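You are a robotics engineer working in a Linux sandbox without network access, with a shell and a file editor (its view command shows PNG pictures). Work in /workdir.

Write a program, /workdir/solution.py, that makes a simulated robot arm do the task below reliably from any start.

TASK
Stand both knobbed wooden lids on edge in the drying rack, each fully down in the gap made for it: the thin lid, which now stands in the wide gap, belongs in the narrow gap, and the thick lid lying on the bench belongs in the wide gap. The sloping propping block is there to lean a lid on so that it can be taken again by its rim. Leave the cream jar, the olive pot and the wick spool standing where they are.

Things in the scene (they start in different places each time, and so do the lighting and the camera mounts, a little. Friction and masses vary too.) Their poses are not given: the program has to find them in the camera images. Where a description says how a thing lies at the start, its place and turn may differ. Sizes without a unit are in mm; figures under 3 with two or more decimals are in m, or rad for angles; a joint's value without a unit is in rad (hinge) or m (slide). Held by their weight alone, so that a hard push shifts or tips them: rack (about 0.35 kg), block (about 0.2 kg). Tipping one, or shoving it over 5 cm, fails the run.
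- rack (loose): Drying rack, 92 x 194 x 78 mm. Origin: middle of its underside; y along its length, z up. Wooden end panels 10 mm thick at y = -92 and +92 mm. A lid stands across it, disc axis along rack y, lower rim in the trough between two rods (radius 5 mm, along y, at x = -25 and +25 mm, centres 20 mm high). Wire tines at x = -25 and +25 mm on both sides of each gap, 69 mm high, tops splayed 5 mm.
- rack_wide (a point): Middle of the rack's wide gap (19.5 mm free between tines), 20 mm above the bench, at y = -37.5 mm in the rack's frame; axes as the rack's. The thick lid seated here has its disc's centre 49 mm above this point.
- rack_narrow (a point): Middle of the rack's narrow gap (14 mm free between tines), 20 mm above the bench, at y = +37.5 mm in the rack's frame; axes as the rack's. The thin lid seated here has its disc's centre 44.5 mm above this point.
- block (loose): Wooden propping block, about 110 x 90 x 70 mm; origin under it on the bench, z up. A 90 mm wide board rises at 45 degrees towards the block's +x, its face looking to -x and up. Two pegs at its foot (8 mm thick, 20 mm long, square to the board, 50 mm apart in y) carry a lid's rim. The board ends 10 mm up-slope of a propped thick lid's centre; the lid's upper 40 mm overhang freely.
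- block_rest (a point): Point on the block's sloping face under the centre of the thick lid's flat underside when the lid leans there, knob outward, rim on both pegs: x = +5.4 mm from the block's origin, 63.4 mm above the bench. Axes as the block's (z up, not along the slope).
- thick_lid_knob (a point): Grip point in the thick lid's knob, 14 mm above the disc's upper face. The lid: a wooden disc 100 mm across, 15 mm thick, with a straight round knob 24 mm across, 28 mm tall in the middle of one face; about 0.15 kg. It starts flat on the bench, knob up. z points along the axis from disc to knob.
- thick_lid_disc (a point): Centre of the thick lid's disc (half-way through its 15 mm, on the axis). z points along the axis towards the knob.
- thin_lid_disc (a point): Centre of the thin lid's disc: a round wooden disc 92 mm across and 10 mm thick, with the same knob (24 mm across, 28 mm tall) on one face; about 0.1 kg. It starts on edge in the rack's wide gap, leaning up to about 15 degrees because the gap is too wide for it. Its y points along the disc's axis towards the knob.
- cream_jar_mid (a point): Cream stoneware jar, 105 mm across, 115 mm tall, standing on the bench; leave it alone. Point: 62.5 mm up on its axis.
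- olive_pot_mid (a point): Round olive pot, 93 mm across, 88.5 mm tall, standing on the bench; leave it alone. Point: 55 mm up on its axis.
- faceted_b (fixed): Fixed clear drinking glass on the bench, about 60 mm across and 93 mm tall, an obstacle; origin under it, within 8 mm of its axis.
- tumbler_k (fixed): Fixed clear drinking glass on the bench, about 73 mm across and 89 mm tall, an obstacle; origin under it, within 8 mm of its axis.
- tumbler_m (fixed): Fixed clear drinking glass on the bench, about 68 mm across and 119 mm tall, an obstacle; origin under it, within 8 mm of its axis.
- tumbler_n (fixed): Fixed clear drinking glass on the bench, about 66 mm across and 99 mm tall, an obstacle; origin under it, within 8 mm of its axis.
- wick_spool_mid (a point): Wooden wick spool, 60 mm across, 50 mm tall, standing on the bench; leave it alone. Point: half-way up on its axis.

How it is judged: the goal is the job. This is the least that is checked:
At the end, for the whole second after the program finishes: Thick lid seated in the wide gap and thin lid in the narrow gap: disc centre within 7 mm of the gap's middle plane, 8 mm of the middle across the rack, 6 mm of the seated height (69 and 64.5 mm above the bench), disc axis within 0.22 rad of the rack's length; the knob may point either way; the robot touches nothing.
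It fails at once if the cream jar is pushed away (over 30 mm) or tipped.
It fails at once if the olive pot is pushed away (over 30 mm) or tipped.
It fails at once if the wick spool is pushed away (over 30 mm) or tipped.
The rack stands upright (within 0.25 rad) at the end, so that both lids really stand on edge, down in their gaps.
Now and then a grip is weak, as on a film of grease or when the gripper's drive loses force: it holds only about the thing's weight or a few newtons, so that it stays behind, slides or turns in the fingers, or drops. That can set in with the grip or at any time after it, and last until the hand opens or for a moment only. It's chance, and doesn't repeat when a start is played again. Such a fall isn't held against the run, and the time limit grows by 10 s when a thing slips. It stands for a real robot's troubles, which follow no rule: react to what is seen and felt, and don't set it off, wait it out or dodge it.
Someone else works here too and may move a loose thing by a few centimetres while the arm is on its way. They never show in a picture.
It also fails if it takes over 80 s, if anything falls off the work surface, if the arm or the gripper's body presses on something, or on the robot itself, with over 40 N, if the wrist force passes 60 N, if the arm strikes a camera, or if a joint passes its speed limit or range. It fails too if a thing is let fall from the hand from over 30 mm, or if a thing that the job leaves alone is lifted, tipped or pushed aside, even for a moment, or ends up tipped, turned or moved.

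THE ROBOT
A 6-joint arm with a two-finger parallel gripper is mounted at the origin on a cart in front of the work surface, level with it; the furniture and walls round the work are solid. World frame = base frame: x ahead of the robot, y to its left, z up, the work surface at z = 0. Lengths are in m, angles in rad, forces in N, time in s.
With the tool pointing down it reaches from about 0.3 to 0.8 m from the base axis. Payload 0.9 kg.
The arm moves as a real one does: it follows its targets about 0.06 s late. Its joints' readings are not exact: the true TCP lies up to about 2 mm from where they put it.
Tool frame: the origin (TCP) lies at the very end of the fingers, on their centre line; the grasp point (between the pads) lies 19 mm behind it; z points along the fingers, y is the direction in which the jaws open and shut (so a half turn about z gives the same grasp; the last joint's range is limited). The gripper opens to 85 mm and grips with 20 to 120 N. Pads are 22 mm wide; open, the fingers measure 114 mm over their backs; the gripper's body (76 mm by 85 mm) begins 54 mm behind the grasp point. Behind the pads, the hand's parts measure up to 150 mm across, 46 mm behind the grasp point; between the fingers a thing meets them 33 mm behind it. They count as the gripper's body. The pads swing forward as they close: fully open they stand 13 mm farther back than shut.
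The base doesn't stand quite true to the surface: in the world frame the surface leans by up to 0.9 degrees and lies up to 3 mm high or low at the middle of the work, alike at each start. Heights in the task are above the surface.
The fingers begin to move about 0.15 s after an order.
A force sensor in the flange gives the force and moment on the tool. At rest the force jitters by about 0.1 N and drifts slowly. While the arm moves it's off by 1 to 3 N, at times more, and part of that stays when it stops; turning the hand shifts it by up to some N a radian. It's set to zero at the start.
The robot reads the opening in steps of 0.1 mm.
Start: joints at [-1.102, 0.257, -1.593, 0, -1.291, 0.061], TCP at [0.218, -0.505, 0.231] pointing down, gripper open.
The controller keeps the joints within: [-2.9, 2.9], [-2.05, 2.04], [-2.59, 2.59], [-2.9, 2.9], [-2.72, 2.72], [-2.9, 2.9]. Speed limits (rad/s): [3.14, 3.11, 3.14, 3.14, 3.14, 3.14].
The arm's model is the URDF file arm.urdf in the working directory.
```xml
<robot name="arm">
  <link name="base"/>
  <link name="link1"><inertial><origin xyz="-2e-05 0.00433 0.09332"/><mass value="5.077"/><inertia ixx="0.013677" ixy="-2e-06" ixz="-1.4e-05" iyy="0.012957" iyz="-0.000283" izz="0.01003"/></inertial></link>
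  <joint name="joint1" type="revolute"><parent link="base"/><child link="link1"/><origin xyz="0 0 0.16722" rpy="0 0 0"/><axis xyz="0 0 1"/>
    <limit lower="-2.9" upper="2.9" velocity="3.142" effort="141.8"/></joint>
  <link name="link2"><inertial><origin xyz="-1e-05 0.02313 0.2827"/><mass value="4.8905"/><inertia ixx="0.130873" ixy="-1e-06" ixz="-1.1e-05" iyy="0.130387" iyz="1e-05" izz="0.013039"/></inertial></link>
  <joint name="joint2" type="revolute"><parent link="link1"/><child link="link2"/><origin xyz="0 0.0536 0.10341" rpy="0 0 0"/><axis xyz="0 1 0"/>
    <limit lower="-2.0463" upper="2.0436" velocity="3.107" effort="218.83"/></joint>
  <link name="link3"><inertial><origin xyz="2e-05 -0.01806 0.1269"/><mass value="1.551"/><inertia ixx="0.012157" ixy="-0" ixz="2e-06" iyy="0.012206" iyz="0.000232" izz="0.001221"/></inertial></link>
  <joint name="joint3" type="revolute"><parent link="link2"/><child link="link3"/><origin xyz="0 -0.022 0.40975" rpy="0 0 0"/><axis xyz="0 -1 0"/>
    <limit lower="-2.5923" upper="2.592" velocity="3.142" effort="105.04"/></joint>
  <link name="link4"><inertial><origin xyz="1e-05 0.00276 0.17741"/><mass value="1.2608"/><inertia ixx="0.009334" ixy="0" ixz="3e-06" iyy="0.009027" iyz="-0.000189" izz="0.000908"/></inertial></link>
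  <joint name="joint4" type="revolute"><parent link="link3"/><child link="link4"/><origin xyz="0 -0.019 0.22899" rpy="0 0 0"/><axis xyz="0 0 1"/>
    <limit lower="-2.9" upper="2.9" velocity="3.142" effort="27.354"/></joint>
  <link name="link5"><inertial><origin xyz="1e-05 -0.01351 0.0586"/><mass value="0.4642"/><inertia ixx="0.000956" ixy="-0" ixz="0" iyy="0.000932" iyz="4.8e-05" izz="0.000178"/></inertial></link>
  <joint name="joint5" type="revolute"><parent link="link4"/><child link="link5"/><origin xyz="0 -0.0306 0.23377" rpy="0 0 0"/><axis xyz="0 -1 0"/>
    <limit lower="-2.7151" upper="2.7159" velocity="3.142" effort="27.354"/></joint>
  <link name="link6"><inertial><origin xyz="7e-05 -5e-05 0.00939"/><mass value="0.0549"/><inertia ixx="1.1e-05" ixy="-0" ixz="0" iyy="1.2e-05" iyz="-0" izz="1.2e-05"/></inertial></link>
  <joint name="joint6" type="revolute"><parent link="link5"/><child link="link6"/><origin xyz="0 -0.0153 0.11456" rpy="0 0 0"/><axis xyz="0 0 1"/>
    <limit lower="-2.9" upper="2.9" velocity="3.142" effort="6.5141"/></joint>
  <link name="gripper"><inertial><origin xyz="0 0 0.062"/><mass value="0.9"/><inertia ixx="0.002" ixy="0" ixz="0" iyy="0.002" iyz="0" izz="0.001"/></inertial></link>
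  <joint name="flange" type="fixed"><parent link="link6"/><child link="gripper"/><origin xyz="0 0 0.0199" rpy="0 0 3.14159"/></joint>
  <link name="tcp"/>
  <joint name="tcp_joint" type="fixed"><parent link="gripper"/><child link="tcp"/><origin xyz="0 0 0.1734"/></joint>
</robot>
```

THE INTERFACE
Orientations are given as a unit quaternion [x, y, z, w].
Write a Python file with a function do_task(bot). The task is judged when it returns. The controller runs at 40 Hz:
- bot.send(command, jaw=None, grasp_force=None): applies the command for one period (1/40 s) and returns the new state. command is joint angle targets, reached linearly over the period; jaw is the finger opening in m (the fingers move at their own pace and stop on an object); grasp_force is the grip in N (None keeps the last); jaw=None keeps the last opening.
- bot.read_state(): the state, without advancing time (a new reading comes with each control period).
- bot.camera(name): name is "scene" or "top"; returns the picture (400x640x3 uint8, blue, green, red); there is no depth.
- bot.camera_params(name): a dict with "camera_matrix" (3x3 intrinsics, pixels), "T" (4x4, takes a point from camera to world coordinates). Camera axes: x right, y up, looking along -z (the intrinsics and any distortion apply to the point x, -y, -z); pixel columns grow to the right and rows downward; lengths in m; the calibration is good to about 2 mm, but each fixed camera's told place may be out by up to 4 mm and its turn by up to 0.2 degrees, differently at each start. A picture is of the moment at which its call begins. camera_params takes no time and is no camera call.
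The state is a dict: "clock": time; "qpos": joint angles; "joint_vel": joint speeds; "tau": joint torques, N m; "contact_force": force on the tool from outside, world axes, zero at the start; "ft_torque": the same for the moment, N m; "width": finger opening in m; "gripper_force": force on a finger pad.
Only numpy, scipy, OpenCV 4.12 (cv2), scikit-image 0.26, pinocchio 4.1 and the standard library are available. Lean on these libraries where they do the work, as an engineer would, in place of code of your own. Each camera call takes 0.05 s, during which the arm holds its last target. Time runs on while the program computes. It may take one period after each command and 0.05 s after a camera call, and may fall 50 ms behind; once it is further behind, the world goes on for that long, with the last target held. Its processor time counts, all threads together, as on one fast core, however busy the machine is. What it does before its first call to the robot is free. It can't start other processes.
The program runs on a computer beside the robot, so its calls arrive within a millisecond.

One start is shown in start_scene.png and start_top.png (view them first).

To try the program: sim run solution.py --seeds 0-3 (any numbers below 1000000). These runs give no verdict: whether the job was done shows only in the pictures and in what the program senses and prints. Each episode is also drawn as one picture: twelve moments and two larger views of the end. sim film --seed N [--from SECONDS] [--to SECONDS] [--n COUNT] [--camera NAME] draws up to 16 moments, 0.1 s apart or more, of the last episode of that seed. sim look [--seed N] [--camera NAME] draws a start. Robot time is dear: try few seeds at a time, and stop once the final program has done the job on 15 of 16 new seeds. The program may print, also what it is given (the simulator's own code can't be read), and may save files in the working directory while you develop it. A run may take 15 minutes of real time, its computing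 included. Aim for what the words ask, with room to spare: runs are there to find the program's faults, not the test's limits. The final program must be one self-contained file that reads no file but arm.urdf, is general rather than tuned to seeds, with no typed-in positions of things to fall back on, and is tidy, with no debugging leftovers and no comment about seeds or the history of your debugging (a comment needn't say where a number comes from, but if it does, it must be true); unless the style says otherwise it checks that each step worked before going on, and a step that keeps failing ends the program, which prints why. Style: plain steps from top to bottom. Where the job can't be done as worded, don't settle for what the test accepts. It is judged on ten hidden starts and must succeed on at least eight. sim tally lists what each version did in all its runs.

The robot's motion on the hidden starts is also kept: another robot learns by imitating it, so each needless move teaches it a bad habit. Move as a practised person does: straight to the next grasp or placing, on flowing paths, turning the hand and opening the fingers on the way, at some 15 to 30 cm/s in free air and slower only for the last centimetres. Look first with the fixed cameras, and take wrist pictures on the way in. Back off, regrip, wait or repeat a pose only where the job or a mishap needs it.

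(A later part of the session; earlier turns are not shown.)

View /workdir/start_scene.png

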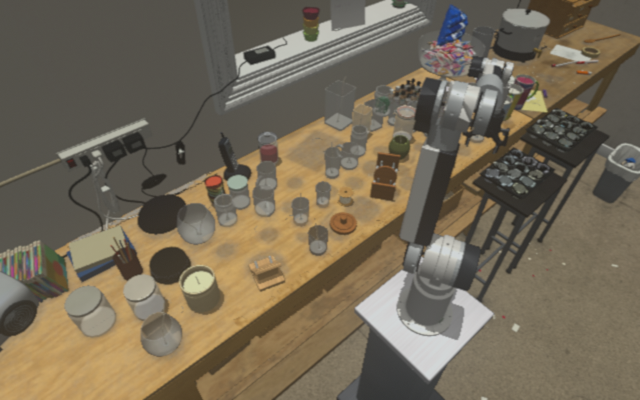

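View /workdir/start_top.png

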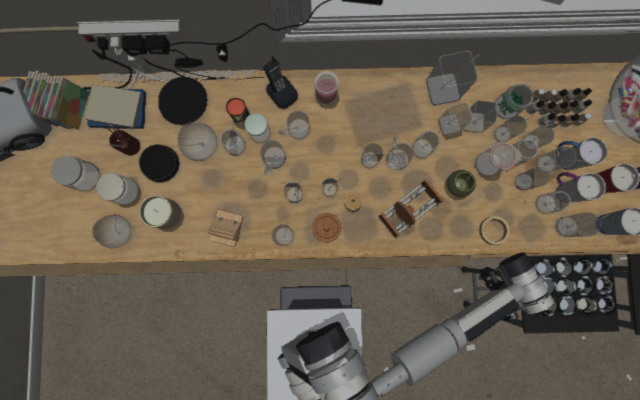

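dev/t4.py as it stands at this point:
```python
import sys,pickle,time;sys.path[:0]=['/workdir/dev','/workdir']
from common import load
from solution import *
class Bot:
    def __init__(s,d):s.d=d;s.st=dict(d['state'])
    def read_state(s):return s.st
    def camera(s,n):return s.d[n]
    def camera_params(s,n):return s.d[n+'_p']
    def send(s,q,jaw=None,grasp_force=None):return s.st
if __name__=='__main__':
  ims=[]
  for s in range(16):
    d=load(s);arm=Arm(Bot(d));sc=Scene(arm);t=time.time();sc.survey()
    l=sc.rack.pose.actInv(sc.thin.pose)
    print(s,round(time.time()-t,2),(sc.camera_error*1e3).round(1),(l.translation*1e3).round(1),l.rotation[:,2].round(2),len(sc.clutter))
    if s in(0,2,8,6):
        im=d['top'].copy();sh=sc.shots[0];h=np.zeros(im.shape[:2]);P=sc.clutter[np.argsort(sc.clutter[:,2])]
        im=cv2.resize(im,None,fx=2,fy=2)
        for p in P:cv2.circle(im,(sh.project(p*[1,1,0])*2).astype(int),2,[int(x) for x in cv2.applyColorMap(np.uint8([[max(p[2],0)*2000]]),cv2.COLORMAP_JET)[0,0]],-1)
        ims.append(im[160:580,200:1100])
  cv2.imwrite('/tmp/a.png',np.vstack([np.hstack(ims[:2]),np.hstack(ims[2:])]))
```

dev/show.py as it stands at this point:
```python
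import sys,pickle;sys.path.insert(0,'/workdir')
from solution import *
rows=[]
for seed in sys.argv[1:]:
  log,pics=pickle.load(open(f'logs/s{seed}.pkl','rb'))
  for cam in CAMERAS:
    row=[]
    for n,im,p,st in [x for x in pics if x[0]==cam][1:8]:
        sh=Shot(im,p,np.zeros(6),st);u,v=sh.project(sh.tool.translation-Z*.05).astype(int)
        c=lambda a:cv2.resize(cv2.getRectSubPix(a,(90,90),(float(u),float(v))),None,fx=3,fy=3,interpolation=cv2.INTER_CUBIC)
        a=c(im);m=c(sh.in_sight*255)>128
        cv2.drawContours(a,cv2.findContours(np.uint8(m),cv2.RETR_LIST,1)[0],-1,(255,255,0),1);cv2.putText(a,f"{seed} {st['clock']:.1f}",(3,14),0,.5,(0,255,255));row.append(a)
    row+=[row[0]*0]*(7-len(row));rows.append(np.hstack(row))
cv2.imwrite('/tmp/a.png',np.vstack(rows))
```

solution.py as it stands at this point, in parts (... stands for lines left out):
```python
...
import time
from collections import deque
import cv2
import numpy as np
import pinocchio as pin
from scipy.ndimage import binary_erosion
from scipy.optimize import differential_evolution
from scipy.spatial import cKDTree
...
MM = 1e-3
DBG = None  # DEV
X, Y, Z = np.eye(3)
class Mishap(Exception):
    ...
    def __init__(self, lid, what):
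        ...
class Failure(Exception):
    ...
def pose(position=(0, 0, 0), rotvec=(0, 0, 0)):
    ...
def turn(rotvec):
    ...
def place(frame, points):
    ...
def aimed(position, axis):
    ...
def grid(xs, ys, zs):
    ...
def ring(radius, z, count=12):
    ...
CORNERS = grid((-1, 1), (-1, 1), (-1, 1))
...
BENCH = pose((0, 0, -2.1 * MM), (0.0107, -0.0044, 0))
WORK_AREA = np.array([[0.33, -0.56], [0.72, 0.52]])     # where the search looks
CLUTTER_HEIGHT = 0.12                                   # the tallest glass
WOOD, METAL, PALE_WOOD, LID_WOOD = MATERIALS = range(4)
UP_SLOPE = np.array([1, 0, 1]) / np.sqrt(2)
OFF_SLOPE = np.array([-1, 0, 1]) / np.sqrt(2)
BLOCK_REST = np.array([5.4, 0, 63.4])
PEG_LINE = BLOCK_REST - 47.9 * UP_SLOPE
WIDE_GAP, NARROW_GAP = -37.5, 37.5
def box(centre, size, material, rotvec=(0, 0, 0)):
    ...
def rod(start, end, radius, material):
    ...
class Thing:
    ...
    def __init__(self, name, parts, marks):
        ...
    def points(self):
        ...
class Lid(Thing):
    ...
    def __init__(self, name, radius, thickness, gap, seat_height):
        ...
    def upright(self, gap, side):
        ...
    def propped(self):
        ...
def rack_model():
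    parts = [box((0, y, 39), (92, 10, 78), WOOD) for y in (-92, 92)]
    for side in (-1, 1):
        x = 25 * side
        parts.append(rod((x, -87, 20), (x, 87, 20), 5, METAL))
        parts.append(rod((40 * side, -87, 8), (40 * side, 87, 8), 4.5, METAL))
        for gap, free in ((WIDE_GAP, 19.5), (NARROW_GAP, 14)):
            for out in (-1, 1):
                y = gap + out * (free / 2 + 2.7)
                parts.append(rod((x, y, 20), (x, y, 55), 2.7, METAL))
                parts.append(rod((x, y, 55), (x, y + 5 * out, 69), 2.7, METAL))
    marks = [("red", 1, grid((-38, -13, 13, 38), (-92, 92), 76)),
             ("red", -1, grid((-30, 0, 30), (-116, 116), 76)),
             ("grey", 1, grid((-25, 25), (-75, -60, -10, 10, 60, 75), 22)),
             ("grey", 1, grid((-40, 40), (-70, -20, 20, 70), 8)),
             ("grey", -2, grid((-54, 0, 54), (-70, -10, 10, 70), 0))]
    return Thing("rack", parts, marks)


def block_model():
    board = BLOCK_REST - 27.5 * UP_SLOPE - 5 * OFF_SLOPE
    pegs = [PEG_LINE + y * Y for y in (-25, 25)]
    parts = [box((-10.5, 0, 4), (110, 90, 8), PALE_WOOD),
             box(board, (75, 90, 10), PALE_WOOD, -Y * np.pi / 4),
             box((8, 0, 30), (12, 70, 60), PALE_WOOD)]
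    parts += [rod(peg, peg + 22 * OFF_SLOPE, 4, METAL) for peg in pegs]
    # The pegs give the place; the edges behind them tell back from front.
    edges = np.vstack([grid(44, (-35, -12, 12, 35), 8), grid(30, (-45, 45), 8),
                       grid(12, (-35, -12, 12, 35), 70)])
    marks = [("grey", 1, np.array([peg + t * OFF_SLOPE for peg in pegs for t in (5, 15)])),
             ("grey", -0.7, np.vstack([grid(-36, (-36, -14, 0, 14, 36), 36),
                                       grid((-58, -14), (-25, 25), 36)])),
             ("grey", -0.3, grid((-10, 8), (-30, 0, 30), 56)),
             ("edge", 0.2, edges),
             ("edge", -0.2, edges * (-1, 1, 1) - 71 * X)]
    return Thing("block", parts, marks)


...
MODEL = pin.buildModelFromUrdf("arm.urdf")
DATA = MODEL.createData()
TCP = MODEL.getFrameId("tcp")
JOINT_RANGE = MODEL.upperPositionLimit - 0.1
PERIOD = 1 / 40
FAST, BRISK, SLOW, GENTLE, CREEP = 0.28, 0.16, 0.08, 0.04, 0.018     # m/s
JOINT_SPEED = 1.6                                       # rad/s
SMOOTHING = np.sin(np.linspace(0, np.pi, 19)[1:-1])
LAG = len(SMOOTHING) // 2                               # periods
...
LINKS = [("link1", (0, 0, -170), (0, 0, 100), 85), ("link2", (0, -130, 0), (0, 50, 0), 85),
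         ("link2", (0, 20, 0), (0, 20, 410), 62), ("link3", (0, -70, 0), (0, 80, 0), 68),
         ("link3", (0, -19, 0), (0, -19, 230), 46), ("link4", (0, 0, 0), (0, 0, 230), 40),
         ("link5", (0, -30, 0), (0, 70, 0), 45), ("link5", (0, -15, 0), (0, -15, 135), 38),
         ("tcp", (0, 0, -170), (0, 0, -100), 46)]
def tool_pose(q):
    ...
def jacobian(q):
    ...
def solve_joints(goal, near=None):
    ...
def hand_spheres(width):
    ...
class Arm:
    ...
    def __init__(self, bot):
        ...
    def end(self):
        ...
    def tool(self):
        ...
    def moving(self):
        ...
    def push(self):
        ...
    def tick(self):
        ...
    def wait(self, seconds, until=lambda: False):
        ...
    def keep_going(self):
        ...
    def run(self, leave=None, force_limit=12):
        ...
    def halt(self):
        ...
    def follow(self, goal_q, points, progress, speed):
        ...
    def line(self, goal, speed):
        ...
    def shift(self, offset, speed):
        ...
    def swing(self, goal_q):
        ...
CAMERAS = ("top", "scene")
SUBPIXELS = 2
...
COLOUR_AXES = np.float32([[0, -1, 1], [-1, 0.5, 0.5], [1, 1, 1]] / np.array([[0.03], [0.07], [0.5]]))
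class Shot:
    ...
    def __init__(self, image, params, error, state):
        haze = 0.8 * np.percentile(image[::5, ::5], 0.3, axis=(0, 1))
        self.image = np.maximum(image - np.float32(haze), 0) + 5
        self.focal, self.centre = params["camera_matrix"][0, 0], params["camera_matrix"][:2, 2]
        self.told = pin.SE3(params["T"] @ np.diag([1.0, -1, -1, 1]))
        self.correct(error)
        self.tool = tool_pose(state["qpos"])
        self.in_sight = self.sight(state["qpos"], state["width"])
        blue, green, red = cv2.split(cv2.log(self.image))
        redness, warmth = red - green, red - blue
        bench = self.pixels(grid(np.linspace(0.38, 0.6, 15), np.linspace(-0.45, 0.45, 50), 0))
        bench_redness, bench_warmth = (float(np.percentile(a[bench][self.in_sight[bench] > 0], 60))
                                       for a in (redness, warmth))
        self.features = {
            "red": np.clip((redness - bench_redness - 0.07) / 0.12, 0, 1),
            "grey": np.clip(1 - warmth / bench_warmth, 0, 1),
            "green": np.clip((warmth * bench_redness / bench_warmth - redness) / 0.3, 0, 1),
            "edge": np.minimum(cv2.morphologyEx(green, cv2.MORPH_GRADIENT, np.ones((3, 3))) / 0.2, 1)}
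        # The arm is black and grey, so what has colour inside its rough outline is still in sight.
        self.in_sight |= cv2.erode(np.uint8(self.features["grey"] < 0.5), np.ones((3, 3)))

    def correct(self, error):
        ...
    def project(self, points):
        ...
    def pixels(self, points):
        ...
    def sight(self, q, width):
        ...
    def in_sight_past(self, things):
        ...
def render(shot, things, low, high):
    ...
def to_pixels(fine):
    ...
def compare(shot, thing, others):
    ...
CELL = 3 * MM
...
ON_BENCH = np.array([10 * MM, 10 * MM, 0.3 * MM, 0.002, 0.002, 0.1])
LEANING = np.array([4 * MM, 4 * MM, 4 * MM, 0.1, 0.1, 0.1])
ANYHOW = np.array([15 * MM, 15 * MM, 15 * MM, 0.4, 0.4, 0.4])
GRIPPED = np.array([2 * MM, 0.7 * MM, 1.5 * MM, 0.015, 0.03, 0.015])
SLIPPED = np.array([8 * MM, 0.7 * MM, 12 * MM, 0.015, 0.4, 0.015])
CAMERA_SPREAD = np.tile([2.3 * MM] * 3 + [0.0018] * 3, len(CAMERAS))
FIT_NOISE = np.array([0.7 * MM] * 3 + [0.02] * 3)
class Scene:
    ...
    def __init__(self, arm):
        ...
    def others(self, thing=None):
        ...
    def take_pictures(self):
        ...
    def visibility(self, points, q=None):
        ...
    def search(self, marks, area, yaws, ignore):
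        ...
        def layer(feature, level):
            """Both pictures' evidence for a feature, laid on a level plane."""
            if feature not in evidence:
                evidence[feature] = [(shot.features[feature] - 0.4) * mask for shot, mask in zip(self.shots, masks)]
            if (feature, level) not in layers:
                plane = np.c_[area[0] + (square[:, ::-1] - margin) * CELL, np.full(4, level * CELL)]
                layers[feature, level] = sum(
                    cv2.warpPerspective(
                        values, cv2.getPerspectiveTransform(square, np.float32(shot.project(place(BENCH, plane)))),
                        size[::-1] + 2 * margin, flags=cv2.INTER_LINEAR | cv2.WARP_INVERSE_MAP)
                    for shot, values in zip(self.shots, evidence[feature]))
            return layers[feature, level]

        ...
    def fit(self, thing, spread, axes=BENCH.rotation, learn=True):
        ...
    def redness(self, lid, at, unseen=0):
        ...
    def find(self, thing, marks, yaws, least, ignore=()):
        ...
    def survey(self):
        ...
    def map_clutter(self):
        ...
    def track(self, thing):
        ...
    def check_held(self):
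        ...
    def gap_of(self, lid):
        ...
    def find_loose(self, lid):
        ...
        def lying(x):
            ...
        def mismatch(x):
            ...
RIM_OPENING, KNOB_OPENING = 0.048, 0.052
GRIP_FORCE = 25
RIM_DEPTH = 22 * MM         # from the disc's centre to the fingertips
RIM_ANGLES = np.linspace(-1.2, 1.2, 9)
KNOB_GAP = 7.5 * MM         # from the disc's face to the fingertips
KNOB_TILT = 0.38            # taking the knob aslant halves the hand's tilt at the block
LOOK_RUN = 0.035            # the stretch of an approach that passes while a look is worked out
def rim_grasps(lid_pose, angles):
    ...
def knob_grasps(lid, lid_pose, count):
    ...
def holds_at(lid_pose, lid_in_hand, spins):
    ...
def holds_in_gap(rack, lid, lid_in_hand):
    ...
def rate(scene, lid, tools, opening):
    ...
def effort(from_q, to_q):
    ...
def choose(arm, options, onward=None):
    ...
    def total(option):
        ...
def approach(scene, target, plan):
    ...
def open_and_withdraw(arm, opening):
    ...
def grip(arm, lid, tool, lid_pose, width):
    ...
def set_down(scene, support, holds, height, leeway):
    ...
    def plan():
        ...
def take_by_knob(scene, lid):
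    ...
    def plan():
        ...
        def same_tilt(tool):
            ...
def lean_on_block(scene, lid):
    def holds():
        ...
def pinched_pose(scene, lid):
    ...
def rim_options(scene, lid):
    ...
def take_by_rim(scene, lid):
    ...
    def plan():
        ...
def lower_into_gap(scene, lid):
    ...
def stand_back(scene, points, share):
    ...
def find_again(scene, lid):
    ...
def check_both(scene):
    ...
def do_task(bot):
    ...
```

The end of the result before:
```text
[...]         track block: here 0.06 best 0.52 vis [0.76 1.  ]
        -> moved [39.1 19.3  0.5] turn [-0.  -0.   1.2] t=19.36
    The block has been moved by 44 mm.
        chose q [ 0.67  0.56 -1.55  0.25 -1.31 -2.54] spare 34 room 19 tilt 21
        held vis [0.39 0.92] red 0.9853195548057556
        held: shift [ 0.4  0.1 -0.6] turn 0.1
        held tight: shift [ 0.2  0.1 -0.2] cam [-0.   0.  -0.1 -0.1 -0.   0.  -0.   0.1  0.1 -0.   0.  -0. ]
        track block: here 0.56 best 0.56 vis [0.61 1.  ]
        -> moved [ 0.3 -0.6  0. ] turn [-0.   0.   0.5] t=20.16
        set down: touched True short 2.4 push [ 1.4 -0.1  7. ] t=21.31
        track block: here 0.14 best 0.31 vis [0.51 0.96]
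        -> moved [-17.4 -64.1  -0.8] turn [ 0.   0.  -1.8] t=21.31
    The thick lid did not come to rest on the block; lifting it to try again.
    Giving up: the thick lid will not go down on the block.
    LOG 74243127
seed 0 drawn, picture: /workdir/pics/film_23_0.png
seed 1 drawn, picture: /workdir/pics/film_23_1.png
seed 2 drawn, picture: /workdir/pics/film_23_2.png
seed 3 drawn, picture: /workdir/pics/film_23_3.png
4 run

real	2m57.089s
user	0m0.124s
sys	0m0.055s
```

```bash
cd /workdir; sed -i 's/\[1:8\]/[int(__import__("os").environ.get("A",1)):][:7]/' dev/show.py; A=4 python3 dev/show.py 0 1 2 3
```

View /tmp/a.png

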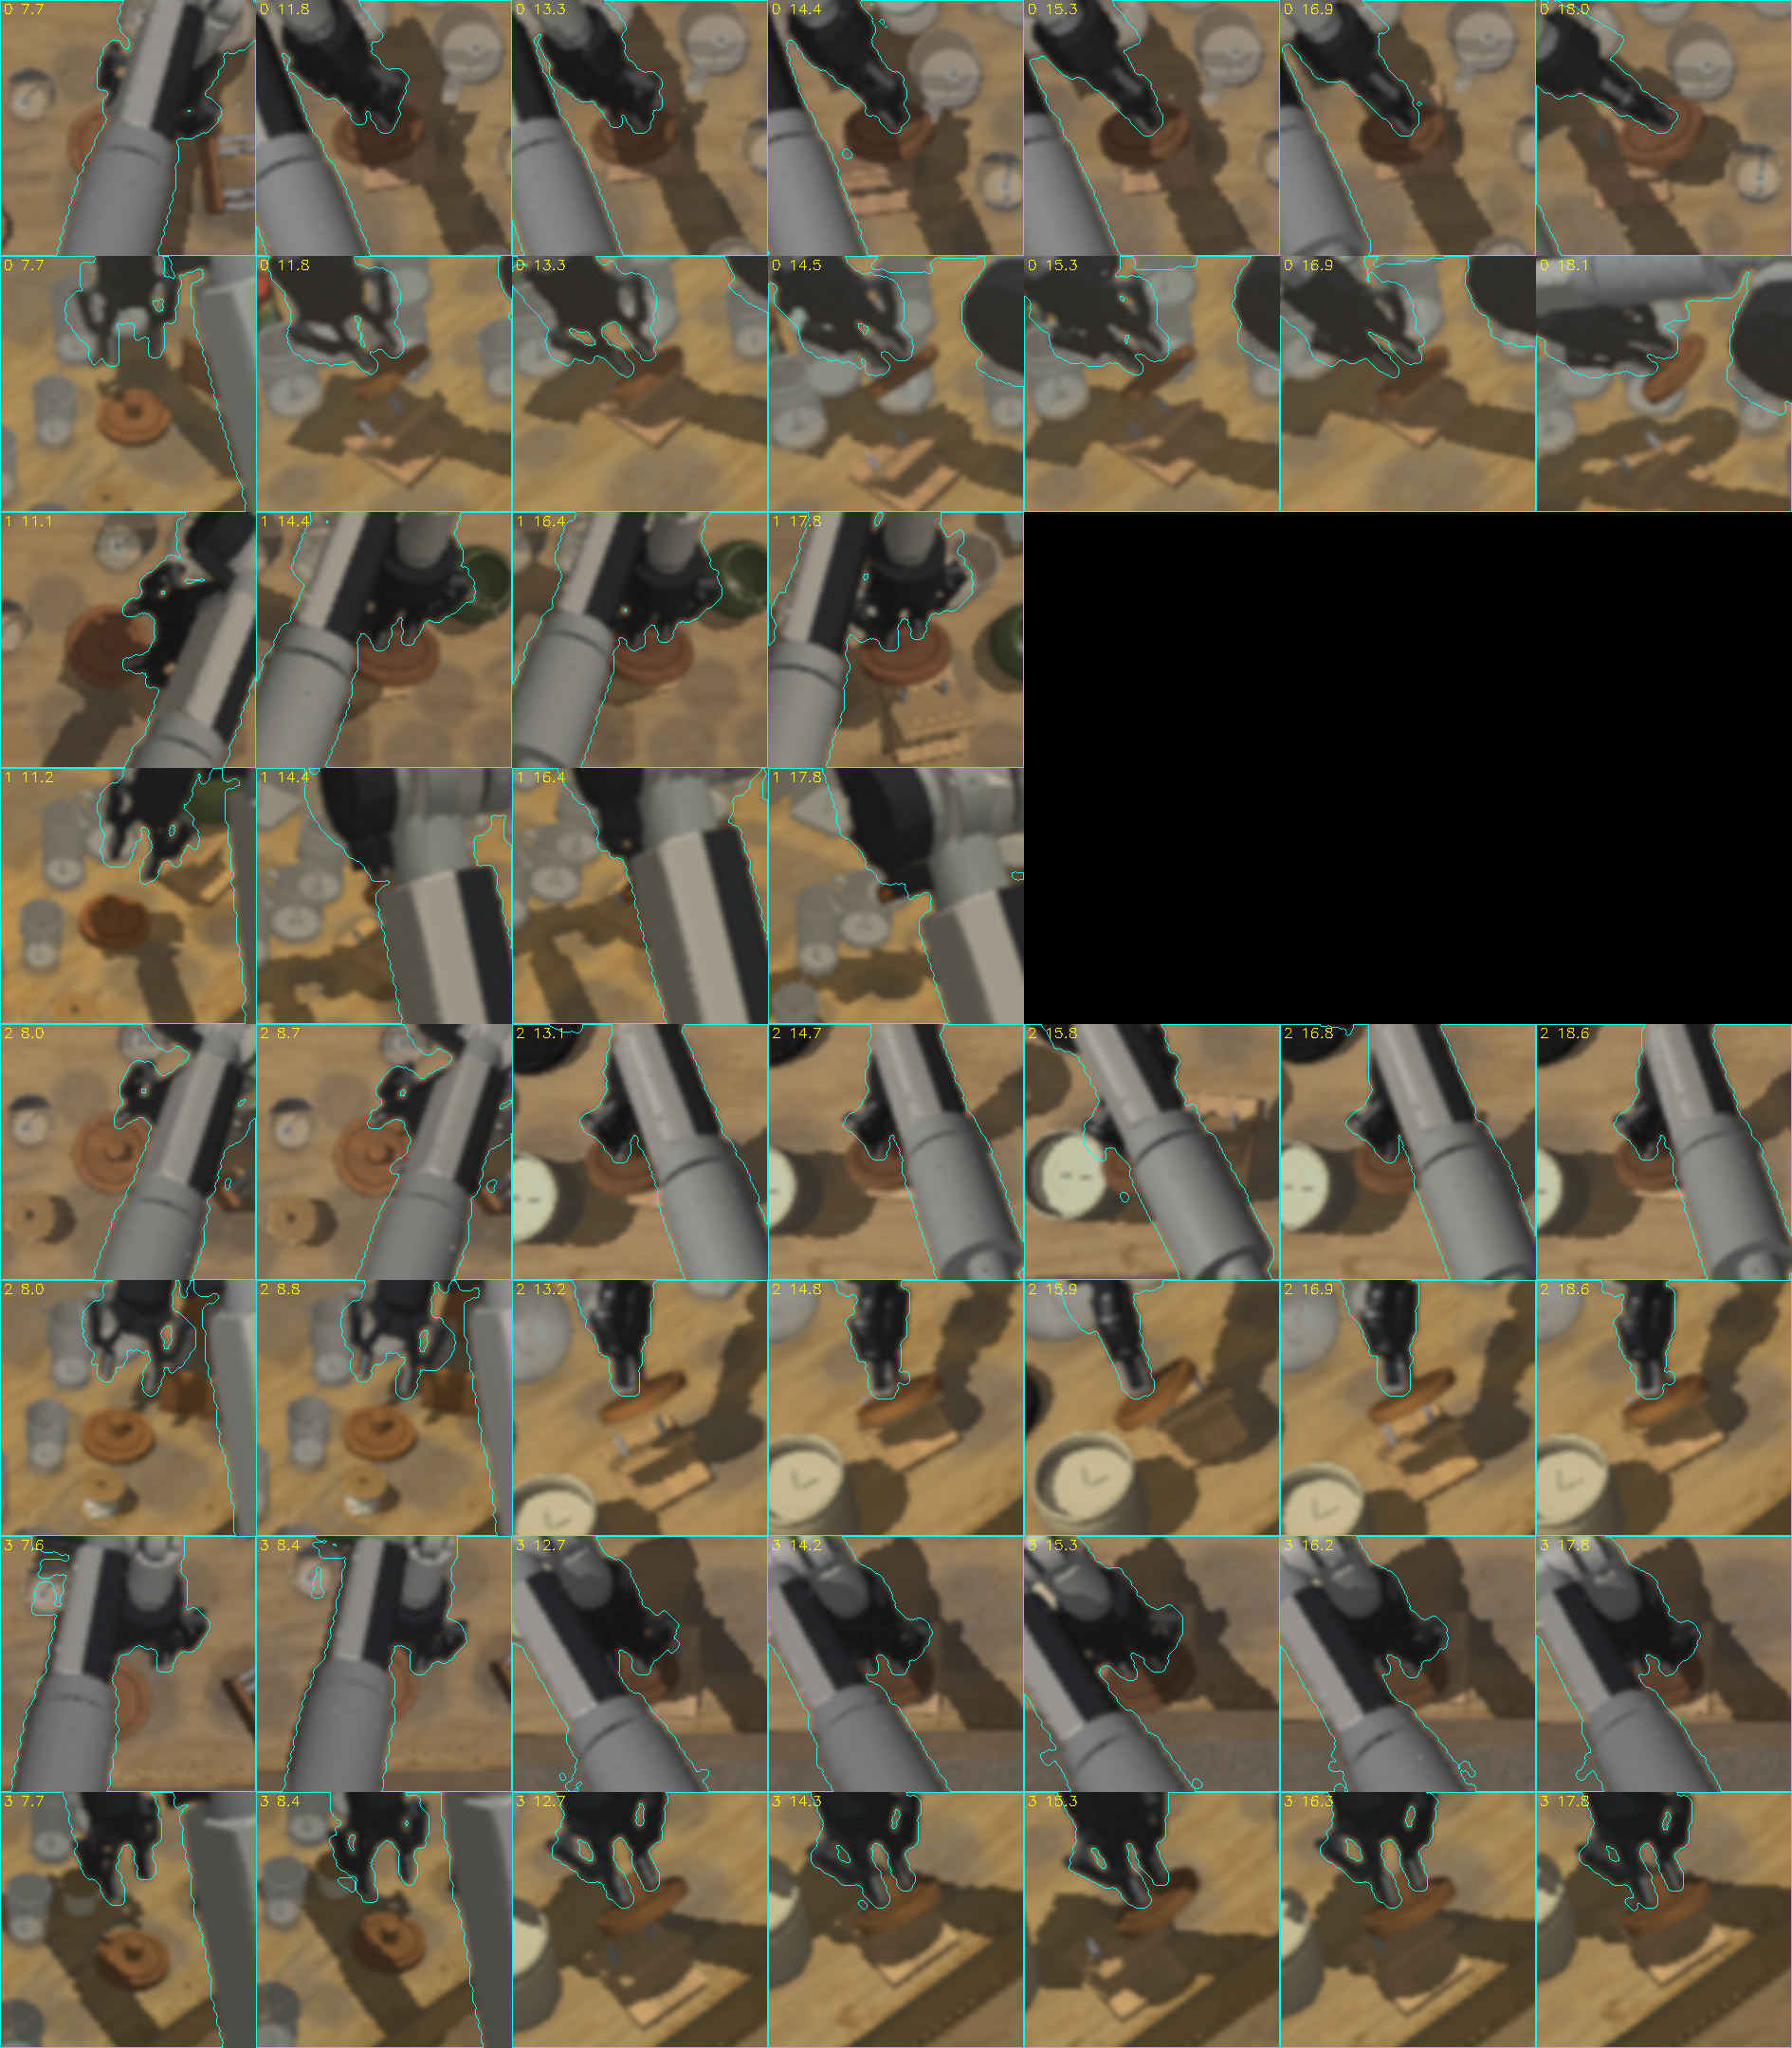

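```bash
cd /workdir; python3 - <<'E'
s=open('solution.py').read()
def rep(a,b):
    global s
    assert a in s,a
    s=s.replace(a,b)
rep('''        self.features = {
''','''        grey = np.clip(1 - warmth / bench_warmth, 0, 1)
        self.features = {
''')
rep('''            "grey": np.clip(1 - warmth / bench_warmth, 0, 1),
''','''            "grey": grey,
            "wire": cv2.morphologyEx(grey, cv2.MORPH_TOPHAT, np.ones((9, 9))),
''')
rep('np.uint8(self.features["grey"] < 0.5)','np.uint8(grey < 0.5)')
rep('''             ("grey", 1, grid((-25, 25), (-75''','''             ("wire", 1, grid((-25, 25), (-75''')
rep('''("grey", 1, grid((-40, 40)''','''("wire", 1, grid((-40, 40)''')
rep('''("grey", -2, grid((-54''','''("wire", -2, grid((-54''')
rep('''marks = [("grey", 1, np.array([peg''','''marks = [("wire", 1, np.array([peg''')
rep('''("grey", -0.7, np.vs''','''("wire", -1, np.vs''')
rep('''             ("grey", -0.3, grid((-10, 8), (-30, 0, 30), 56)),
             ("edge", 0.2, edges),
             ("edge", -0.2,''','''             ("grey", -0.5, grid((-10, 8), (-30, 0, 30), 56)),
             ("edge", 0.15, edges),
             ("edge", -0.15,''')
rep("(shot.features[feature] - 0.4) * mask","(shot.features[feature] - 0.15) * mask")
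open('solution.py','w').write(s)
E
cat > dev/t6.py <<'E'
from t4 import *
import io,contextlib
np.set_printoptions(suppress=True,linewidth=200,precision=2)
for seed in range(16):
    d=load(seed);arm=Arm(Bot(d));sc=Scene(arm);sc.survey();o=[]
    for th,yaws,ig in((sc.block,np.arange(np.pi/2,1.5*np.pi,.12),[sc.rack]+sc.lids),(sc.block,np.arange(-np.pi/2,.5*np.pi,.12),[sc.rack]+sc.lids),(sc.rack,np.arange(0,np.pi,.09),[sc.thick])):
        f,S=sc.search(th.marks,WORK_AREA,yaws,ig);S=S.max(0);i,j=np.unravel_index(S.argmax(),S.shape);b=S.max();S[max(i-30,0):i+30,max(j-30,0):j+30]=0;o+=[b,S.max()]
    print(seed,np.array(o),np.degrees(pin.log3(sc.block.pose.rotation)[2]).round())
for seed in range(4):
    d=load(seed);arm=Arm(Bot(d));sc=Scene(arm);sc.survey()
    log,pics=pickle.load(open(f'logs/s{seed}.pkl','rb'))
    for k in range(2,len(pics),2):
        sc.shots=[Shot(im,p,e,st) for (n,im,p,st),e in zip(pics[k:k+2],sc.camera_error.reshape(2,6))]
        ig=[sc.rack]
        if abs(pics[k][3]['width']-.023)<.002:
            t=sc.shots[0].tool;sc.thick.pose=aimed(t.translation+OFF_SLOPE@sc.block.pose.rotation.T*-.015,sc.block.pose.rotation@OFF_SLOPE);ig.append(sc.thick)
        th=sc.block;local=BENCH.actInv(th.pose);foot=local.translation*(1,1,0)
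        marks=[(f,w,(place(local,p*MM)-foot)/MM) for f,w,p in th.marks]
        f,S=sc.search(marks,foot[:2]+np.outer((-1,1),(22,22))*CELL,np.linspace(-.4,.4,9),ig)
        here=S[3:6,20:25,20:25].max();S[:,17:28,17:28]=0
        vis=[sh.in_sight_past(ig)[sh.pixels(place(th.pose,th.marks[0][2]*MM))].mean() for sh in sc.shots]
        print(seed,round(pics[k][3]['clock'],1),np.array([here,S.max()]),vis)
E
OMP_NUM_THREADS=1 python3 dev/t6.py
```

```text
0 [1.93 0.47 1.41 0.46 2.97 1.16] -172.0
1 [1.52 0.44 1.11 0.47 4.09 1.44] -172.0
2 [1.79 0.47 1.32 0.48 2.26 0.99] 174.0
3 [1.79 0.45 1.33 0.45 3.35 1.21] 179.0
4 [1.6  0.49 1.06 0.46 3.42 1.2 ] 170.0
5 [1.54 0.43 1.24 0.49 3.43 1.3 ] 155.0
6 [1.75 0.45 1.35 0.42 3.2  1.02] 166.0
7 [1.65 0.42 1.17 0.5  3.74 1.41] -171.0
8 [1.69 0.47 1.27 0.45 3.92 1.37] 171.0
9 [2.06 0.5  1.48 0.42 3.48 1.34] -144.0
10 [1.56 0.4  1.   0.44 3.08 1.31] -164.0
11 [1.73 0.47 1.34 0.47 3.75 1.35] 163.0
12 [1.73 0.53 1.11 0.49 3.29 1.47] 174.0
13 [1.69 0.45 1.3  0.43 3.66 1.65] 166.0
14 [1.23 0.43 1.07 0.47 4.5  1.12] -172.0
15 [1.57 0.47 1.12 0.54 4.13 1.4 ] -180.0
0 1.7 [1.93 1.15] [np.float64(1.0), np.float64(1.0)]
0 4.2 [1.95 1.18] [np.float64(1.0), np.float64(1.0)]
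0 5.8 [1.95 1.17] [np.float64(1.0), np.float64(1.0)]
0 7.7 [1.93 1.16] [np.float64(1.0), np.float64(1.0)]
0 11.8 [1.02 0.8 ] [np.float64(0.0), np.float64(1.0)]
0 13.3 [0.11 0.27] [np.float64(0.0), np.float64(0.0)]
0 14.4 [1.04 0.61] [np.float64(0.0), np.float64(1.0)]
0 15.3 [0.9  0.77] [np.float64(0.0), np.float64(1.0)]
0 16.9 [0.11 0.32] [np.float64(0.0), np.float64(0.0)]
0 18.0 [1.31 0.95] [np.float64(0.5), np.float64(1.0)]
0 19.0 [0.86 0.67] [np.float64(0.0), np.float64(1.0)]
0 20.5 [0.11 0.31] [np.float64(0.0), np.float64(0.0)]
1 4.0 [0.89 0.49] [np.float64(1.0), np.float64(0.0)]
1 6.5 [0.89 0.56] [np.float64(1.0), np.float64(0.0)]
1 8.2 [0.89 0.49] [np.float64(1.0), np.float64(0.0)]
1 11.1 [0.28 0.37] [np.float64(0.0), np.float64(0.0)]
1 14.4 [0.42 0.33] [np.float64(0.0), np.float64(0.75)]
1 16.4 [0.02 0.18] [np.float64(0.0), np.float64(0.0)]
1 17.8 [0.77 0.46] [np.float64(1.0), np.float64(0.0)]
2 1.9 [1.84 1.05] [np.float64(1.0), np.float64(1.0)]
2 4.4 [1.82 1.05] [np.float64(1.0), np.float64(1.0)]
2 6.2 [1.82 1.05] [np.float64(1.0), np.float64(1.0)]
2 8.0 [1.82 1.05] [np.float64(1.0), np.float64(1.0)]
2 8.7 [1.81 1.04] [np.float64(1.0), np.float64(1.0)]
2 13.1 [0.85 0.61] [np.float64(0.0), np.float64(1.0)]
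2 14.7 [0.09 0.33] [np.float64(0.0), np.float64(0.0)]
2 15.8 [0.75 0.67] [np.float64(0.5), np.float64(0.0)]
2 16.8 [0.8  0.51] [np.float64(0.0), np.float64(0.5)]
2 18.6 [0.1 0.3] [np.float64(0.0), np.float64(0.0)]
2 19.7 [0.76 0.53] [np.float64(0.0), np.float64(0.75)]
2 20.6 [0.86 0.59] [np.float64(0.0), np.float64(0.5)]
2 22.1 [0.13 0.29] [np.float64(0.0), np.float64(0.0)]
3 1.6 [1.86 1.04] [np.float64(1.0), np.float64(1.0)]
3 4.2 [1.86 1.03] [np.float64(1.0), np.float64(1.0)]
3 5.9 [1.87 1.04] [np.float64(1.0), np.float64(1.0)]
3 7.6 [1.85 1.04] [np.float64(1.0), np.float64(1.0)]
3 8.4 [1.86 1.04] [np.float64(1.0), np.float64(1.0)]
3 12.7 [0.93 0.57] [np.float64(0.0), np.float64(1.0)]
3 14.2 [0.1  0.27] [np.float64(0.0), np.float64(0.0)]
3 15.3 [0.49 0.51] [np.float64(0.0), np.float64(0.5)]
3 16.2 [0.38 0.33] [np.float64(0.0), np.float64(0.0)]
3 17.8 [0.1  0.25] [np.float64(0.0), np.float64(0.0)]
3 18.9 [0.48 0.45] [np.float64(0.5), np.float64(0.5)]
3 19.9 [0.36 0.54] [np.float64(0.25), np.float64(0.0)]
3 21.3 [0.11 0.31] [np.float64(0.0), np.float64(0.0)]
```

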